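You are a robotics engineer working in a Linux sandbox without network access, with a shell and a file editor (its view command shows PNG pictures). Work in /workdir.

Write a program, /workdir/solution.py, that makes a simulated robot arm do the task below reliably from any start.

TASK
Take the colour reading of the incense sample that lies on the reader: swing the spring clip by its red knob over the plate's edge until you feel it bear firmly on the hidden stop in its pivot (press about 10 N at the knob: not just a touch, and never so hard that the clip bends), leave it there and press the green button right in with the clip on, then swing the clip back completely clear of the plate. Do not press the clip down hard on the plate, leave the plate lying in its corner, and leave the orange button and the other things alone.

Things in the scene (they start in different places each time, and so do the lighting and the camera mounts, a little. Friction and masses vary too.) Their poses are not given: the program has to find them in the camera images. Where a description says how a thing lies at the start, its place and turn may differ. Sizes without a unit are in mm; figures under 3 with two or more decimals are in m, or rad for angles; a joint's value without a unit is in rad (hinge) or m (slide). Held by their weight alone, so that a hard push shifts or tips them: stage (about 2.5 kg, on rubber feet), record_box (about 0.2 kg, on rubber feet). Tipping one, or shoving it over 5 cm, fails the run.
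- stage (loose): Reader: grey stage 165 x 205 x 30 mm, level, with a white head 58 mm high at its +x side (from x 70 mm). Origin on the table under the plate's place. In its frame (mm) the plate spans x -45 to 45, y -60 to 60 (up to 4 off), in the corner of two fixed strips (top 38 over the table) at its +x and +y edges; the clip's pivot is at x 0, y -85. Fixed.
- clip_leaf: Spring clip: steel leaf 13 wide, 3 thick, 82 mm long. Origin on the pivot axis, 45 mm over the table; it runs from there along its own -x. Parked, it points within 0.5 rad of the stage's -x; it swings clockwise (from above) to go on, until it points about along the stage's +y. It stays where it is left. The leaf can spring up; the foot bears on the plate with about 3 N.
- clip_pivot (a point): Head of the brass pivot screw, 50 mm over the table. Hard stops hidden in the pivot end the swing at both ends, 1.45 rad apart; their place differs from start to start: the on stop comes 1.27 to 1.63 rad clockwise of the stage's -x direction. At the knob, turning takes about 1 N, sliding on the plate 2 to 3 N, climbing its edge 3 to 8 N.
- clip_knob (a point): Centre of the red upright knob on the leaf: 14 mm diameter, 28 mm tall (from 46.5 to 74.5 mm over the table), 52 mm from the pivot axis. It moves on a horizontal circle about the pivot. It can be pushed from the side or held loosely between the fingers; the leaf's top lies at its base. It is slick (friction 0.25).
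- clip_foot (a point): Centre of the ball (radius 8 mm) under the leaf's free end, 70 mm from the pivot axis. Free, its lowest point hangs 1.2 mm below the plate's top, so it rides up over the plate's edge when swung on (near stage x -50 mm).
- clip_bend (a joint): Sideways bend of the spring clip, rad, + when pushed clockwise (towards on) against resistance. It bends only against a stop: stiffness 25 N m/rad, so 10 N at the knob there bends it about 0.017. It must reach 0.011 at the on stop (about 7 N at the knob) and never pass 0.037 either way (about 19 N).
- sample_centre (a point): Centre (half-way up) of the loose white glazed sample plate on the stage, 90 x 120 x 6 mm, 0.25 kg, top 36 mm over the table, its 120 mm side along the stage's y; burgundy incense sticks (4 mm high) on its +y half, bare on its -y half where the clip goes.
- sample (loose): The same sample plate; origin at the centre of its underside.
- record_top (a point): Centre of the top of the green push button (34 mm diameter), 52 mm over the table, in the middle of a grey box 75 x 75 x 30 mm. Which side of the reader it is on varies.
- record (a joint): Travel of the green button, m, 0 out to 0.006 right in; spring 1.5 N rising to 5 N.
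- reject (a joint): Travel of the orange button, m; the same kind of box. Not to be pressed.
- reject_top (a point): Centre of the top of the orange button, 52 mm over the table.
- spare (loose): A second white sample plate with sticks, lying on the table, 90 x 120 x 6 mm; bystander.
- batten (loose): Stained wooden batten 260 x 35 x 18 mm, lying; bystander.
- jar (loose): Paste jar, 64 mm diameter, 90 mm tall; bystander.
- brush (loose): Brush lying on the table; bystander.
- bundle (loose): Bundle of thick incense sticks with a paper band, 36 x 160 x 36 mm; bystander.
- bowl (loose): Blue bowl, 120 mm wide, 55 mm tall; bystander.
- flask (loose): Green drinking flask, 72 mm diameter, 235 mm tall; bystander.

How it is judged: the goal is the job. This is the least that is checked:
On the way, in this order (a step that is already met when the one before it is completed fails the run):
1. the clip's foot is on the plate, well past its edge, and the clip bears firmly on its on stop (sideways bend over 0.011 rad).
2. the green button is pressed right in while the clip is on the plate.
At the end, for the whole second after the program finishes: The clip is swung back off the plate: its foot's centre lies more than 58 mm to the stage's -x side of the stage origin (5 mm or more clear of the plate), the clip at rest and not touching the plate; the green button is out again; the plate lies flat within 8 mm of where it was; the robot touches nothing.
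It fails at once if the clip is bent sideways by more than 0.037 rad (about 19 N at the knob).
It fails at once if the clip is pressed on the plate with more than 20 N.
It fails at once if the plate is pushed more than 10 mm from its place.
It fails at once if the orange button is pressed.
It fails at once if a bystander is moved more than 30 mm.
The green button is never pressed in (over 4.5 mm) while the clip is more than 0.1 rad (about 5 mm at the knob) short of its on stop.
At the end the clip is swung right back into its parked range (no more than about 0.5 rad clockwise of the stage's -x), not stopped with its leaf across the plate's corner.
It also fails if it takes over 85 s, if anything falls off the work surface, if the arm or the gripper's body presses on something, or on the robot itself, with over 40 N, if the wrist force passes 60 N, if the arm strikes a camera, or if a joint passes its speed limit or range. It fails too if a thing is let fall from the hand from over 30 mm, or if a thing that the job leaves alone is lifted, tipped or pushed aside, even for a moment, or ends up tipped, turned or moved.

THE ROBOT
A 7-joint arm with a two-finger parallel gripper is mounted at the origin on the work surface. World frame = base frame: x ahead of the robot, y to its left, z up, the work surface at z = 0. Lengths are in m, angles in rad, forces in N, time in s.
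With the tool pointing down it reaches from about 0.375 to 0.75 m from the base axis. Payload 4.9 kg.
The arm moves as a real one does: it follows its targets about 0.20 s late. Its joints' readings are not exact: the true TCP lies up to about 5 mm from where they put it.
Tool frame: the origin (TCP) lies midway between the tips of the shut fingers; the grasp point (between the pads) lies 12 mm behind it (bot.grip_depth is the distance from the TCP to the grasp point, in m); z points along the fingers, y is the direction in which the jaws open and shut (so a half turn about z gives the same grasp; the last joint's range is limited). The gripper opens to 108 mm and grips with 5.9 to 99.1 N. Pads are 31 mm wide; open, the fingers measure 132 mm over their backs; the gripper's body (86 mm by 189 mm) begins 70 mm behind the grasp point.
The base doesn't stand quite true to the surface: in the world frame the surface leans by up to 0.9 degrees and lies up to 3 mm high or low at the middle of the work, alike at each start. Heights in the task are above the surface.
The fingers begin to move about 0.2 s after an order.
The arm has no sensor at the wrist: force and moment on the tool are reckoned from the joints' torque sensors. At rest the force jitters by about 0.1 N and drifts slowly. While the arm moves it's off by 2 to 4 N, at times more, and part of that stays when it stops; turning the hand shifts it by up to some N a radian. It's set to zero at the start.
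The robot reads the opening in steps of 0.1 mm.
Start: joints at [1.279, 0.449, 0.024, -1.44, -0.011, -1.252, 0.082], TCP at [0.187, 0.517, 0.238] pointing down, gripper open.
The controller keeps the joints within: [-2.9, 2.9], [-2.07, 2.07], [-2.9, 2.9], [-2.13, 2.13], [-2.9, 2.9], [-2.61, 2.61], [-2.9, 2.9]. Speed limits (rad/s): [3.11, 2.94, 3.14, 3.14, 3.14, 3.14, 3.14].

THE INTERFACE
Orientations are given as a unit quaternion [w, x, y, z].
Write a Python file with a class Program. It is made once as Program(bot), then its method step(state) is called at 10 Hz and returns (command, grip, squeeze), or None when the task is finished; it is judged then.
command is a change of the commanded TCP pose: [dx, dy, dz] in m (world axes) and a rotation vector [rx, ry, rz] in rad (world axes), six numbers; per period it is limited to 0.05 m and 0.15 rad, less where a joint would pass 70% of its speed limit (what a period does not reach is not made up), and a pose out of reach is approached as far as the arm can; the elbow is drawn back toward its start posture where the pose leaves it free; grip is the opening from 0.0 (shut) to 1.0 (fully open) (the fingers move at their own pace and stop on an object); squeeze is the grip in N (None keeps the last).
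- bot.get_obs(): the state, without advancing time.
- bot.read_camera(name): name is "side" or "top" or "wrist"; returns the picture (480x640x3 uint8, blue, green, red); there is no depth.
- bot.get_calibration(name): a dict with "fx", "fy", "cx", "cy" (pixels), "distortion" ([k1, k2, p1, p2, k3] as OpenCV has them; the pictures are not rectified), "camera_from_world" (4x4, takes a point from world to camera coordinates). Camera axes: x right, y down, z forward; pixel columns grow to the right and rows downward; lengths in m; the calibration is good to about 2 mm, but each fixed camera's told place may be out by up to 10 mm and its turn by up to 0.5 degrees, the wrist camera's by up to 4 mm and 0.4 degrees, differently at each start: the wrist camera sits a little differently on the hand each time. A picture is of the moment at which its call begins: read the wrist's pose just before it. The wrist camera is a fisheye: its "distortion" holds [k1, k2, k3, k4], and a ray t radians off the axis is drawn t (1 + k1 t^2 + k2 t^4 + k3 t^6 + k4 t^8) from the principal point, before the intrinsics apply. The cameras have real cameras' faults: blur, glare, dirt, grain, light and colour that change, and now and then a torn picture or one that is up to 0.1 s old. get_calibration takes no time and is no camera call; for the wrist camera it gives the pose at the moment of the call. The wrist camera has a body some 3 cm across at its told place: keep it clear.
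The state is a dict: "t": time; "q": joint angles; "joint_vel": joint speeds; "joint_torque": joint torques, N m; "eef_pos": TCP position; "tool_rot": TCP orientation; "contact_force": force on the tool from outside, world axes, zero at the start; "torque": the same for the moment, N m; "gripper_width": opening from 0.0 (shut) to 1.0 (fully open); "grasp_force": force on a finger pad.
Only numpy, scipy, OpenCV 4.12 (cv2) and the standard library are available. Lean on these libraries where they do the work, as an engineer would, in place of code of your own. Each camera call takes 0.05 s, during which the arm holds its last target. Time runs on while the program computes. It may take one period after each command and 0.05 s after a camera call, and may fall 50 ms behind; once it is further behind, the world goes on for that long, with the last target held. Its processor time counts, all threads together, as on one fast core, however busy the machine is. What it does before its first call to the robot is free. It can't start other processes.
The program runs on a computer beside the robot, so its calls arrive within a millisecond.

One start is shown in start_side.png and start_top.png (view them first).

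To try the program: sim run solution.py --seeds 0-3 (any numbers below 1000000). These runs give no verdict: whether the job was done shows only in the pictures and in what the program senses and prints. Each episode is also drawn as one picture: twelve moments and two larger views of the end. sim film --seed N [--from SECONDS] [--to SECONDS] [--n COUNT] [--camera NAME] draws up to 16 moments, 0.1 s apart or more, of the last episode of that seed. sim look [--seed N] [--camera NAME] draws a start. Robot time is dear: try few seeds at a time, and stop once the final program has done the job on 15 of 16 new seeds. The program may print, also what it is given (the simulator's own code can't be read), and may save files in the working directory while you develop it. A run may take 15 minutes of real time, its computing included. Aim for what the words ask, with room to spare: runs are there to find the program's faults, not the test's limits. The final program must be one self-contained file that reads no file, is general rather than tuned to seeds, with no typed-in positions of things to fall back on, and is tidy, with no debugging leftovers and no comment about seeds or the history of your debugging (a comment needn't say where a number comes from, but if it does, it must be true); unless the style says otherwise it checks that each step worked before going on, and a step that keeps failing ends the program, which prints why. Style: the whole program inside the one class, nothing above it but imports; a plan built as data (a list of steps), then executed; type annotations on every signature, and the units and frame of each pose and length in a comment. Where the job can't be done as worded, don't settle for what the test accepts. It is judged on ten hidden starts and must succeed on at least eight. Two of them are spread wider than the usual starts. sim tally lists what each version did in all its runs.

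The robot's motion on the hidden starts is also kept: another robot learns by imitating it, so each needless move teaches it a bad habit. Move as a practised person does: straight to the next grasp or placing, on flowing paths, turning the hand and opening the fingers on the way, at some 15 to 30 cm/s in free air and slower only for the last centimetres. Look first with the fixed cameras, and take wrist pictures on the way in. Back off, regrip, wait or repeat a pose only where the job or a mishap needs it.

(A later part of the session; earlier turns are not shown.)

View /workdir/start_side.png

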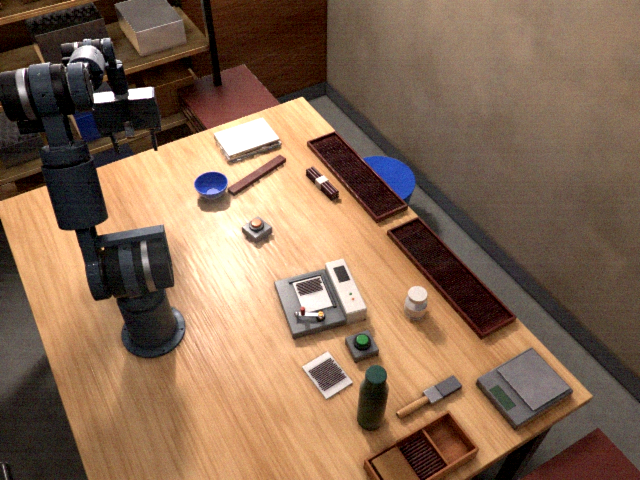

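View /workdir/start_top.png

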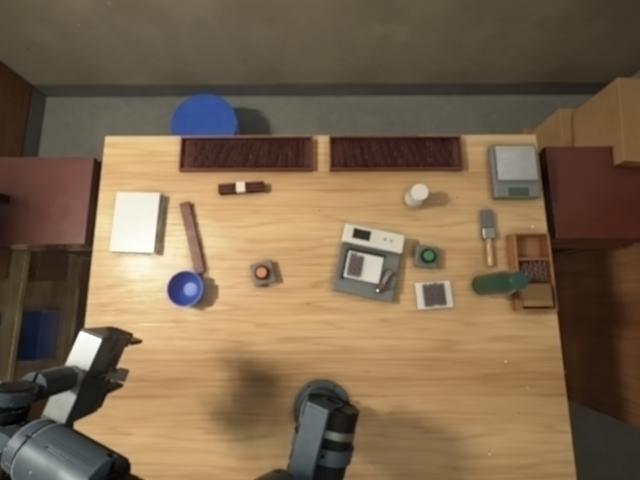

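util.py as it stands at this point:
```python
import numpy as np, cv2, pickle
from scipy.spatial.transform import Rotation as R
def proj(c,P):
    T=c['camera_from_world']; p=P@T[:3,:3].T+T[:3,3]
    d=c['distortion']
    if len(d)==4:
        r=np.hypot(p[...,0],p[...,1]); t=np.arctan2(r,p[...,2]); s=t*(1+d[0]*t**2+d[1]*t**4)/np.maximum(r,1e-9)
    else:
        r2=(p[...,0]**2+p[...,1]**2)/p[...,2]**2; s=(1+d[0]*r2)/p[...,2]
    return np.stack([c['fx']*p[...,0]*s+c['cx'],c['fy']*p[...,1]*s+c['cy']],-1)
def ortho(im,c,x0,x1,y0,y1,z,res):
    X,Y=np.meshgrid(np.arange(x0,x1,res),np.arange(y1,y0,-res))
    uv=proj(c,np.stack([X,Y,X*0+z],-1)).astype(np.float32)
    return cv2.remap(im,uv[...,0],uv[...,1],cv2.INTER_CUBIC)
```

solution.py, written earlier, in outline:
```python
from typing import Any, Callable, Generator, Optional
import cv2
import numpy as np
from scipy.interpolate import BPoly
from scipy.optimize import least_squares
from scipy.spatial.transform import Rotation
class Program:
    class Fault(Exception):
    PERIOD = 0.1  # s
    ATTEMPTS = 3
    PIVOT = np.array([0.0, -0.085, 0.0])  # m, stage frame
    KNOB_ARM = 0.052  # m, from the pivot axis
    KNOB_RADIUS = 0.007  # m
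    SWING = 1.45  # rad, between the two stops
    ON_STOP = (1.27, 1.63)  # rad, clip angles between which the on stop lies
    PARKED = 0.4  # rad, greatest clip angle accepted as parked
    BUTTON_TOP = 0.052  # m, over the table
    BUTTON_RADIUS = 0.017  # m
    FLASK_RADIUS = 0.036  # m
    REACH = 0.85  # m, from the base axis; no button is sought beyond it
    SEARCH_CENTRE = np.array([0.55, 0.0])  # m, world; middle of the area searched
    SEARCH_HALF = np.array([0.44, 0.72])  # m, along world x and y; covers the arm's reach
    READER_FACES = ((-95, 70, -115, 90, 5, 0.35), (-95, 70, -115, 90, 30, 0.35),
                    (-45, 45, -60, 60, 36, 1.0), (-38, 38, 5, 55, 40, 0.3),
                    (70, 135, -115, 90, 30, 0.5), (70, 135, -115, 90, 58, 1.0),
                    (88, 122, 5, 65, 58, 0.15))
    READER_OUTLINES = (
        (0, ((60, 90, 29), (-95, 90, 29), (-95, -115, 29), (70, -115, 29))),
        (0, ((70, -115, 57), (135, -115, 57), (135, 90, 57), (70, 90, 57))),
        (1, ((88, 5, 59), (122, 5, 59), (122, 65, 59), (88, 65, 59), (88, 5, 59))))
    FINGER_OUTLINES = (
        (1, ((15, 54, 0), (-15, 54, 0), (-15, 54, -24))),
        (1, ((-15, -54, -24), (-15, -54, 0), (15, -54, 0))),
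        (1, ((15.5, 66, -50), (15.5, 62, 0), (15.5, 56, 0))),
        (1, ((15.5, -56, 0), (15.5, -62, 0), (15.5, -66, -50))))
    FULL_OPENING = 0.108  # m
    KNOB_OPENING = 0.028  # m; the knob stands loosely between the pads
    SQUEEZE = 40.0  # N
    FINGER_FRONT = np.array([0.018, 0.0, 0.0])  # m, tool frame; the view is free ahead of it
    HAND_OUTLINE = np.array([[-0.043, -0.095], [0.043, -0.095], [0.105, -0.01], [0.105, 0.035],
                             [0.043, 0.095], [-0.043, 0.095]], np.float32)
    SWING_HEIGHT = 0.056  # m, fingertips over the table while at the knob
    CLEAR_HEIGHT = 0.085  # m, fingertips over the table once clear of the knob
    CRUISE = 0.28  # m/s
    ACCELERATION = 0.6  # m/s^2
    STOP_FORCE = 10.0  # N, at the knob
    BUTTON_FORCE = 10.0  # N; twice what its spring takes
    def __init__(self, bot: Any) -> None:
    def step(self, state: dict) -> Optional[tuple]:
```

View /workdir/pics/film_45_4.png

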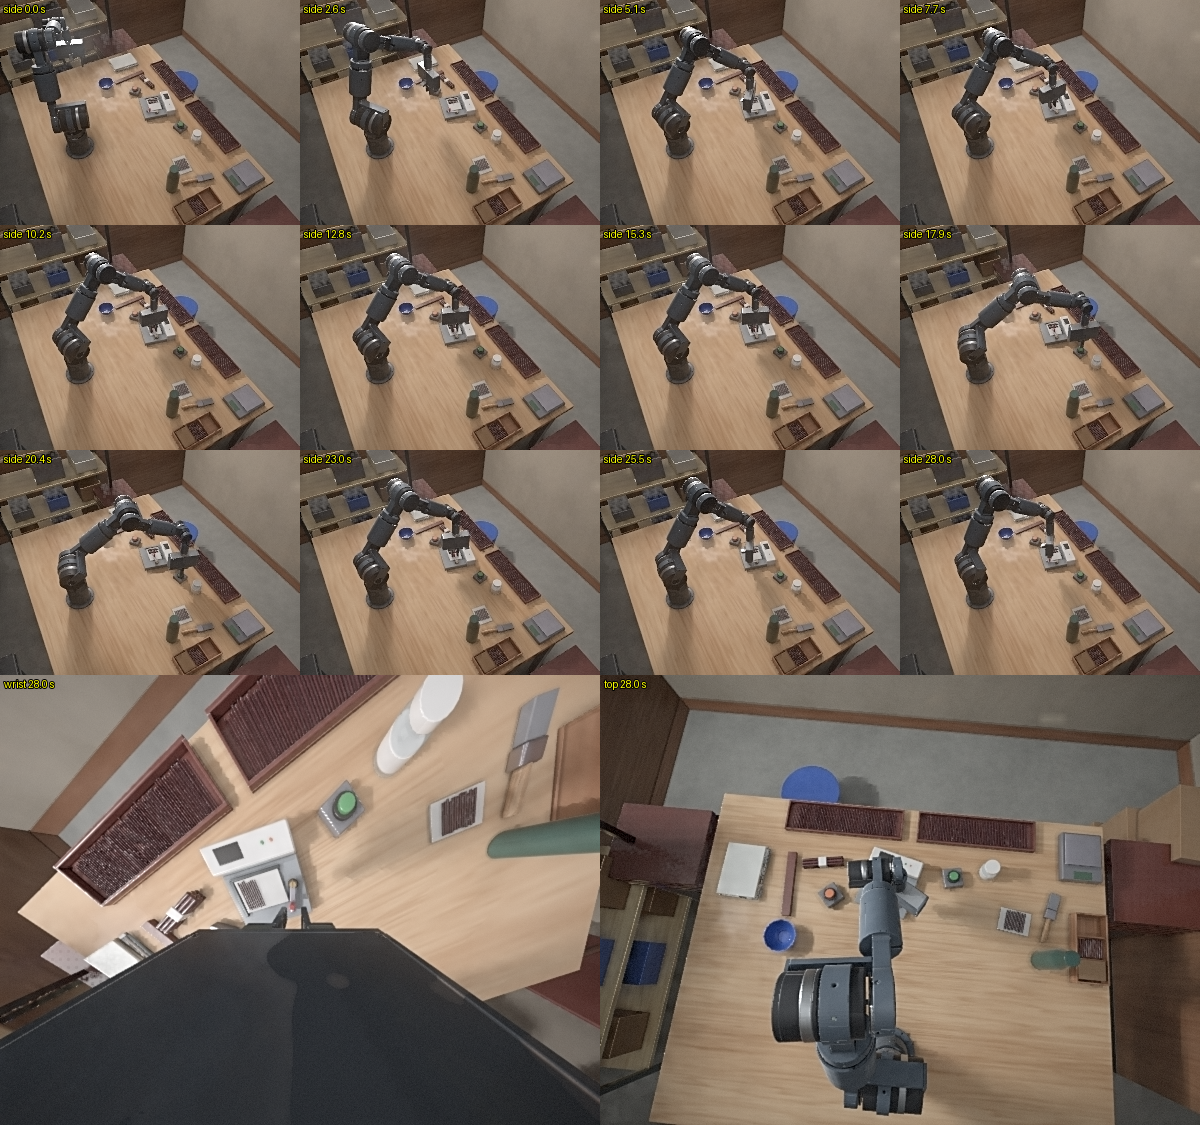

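```bash
cd /workdir; python3 - <<'E'
from util import *
from solution import Program as P
d=pickle.load(open('data/run3.pkl','rb'))
W=[p for p in d['pics'] if p[0]=='wrist']
L=[cv2.resize(p[1][170:320,230:380],None,fx=2.4,fy=2.4) for p in W if 15<p[3]['t']<19.2][:5]
n,im,c,st=[p for p in W if 3.8<p[3]['t']<3.9][0]
stage=[e[2][0] for e in d['ev'] if e[1]=='_fit_outlines' and 3.8<e[0]<3.9][0]
o=cv2.resize(im[60:300,150:400],None,fx=4,fy=4,interpolation=cv2.INTER_CUBIC)
sh=R.from_quat(st['tool_rot'],scalar_first=True).apply(d['mount'])
for _,C in P.READER_OUTLINES:
    C=np.array(C)/1e3
    for a,b in zip(C,C[1:]):
        for u in proj(c,P._place(stage,np.linspace(a,b,10))+sh): cv2.circle(o,tuple(((u-[150,60]+.5)*4).astype(int)),2,(0,0,255),-1)
t=np.hstack(L);cv2.imwrite('a.png',np.vstack([t,np.pad(o,((0,0),(0,t.shape[1]-1000),(0,0)))]))
# button crops
import re
B={0:(.462,-.304),1:(.594,.352),3:(.454,.356),5:(.542,-.164),9:(.598,.212),10:(.63,.276),23:(.53,.232),26:(.738,.264),31:(.602,-.304),16:(.618,-.356)}
rows=[]
for cam in('top','side'):
    r=[]
    for i,(x,y) in B.items():
        d=pickle.load(open(f'data/s{i}.pkl','rb'));r.append(ortho(d[cam][0][0],d[cam][1],x-.08,x+.081,y-.081,y+.08,.052,.001)[:160,:160])
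    rows.append(np.hstack(r))
for cam in('top','side'):
    r=[]
    for i in (3,22,23,34,9,11,6,5,25,30):
        d=pickle.load(open(f'data/s{i}.pkl','rb'));r.append(ortho(d[cam][0][0],d[cam][1],.2,.61,-.71,-.3,.1,.0025)[:160,:160])
    rows.append(np.hstack(r))
cv2.imwrite('b.png',np.vstack(rows))
E
```

View /workdir/a.png

View /workdir/b.png

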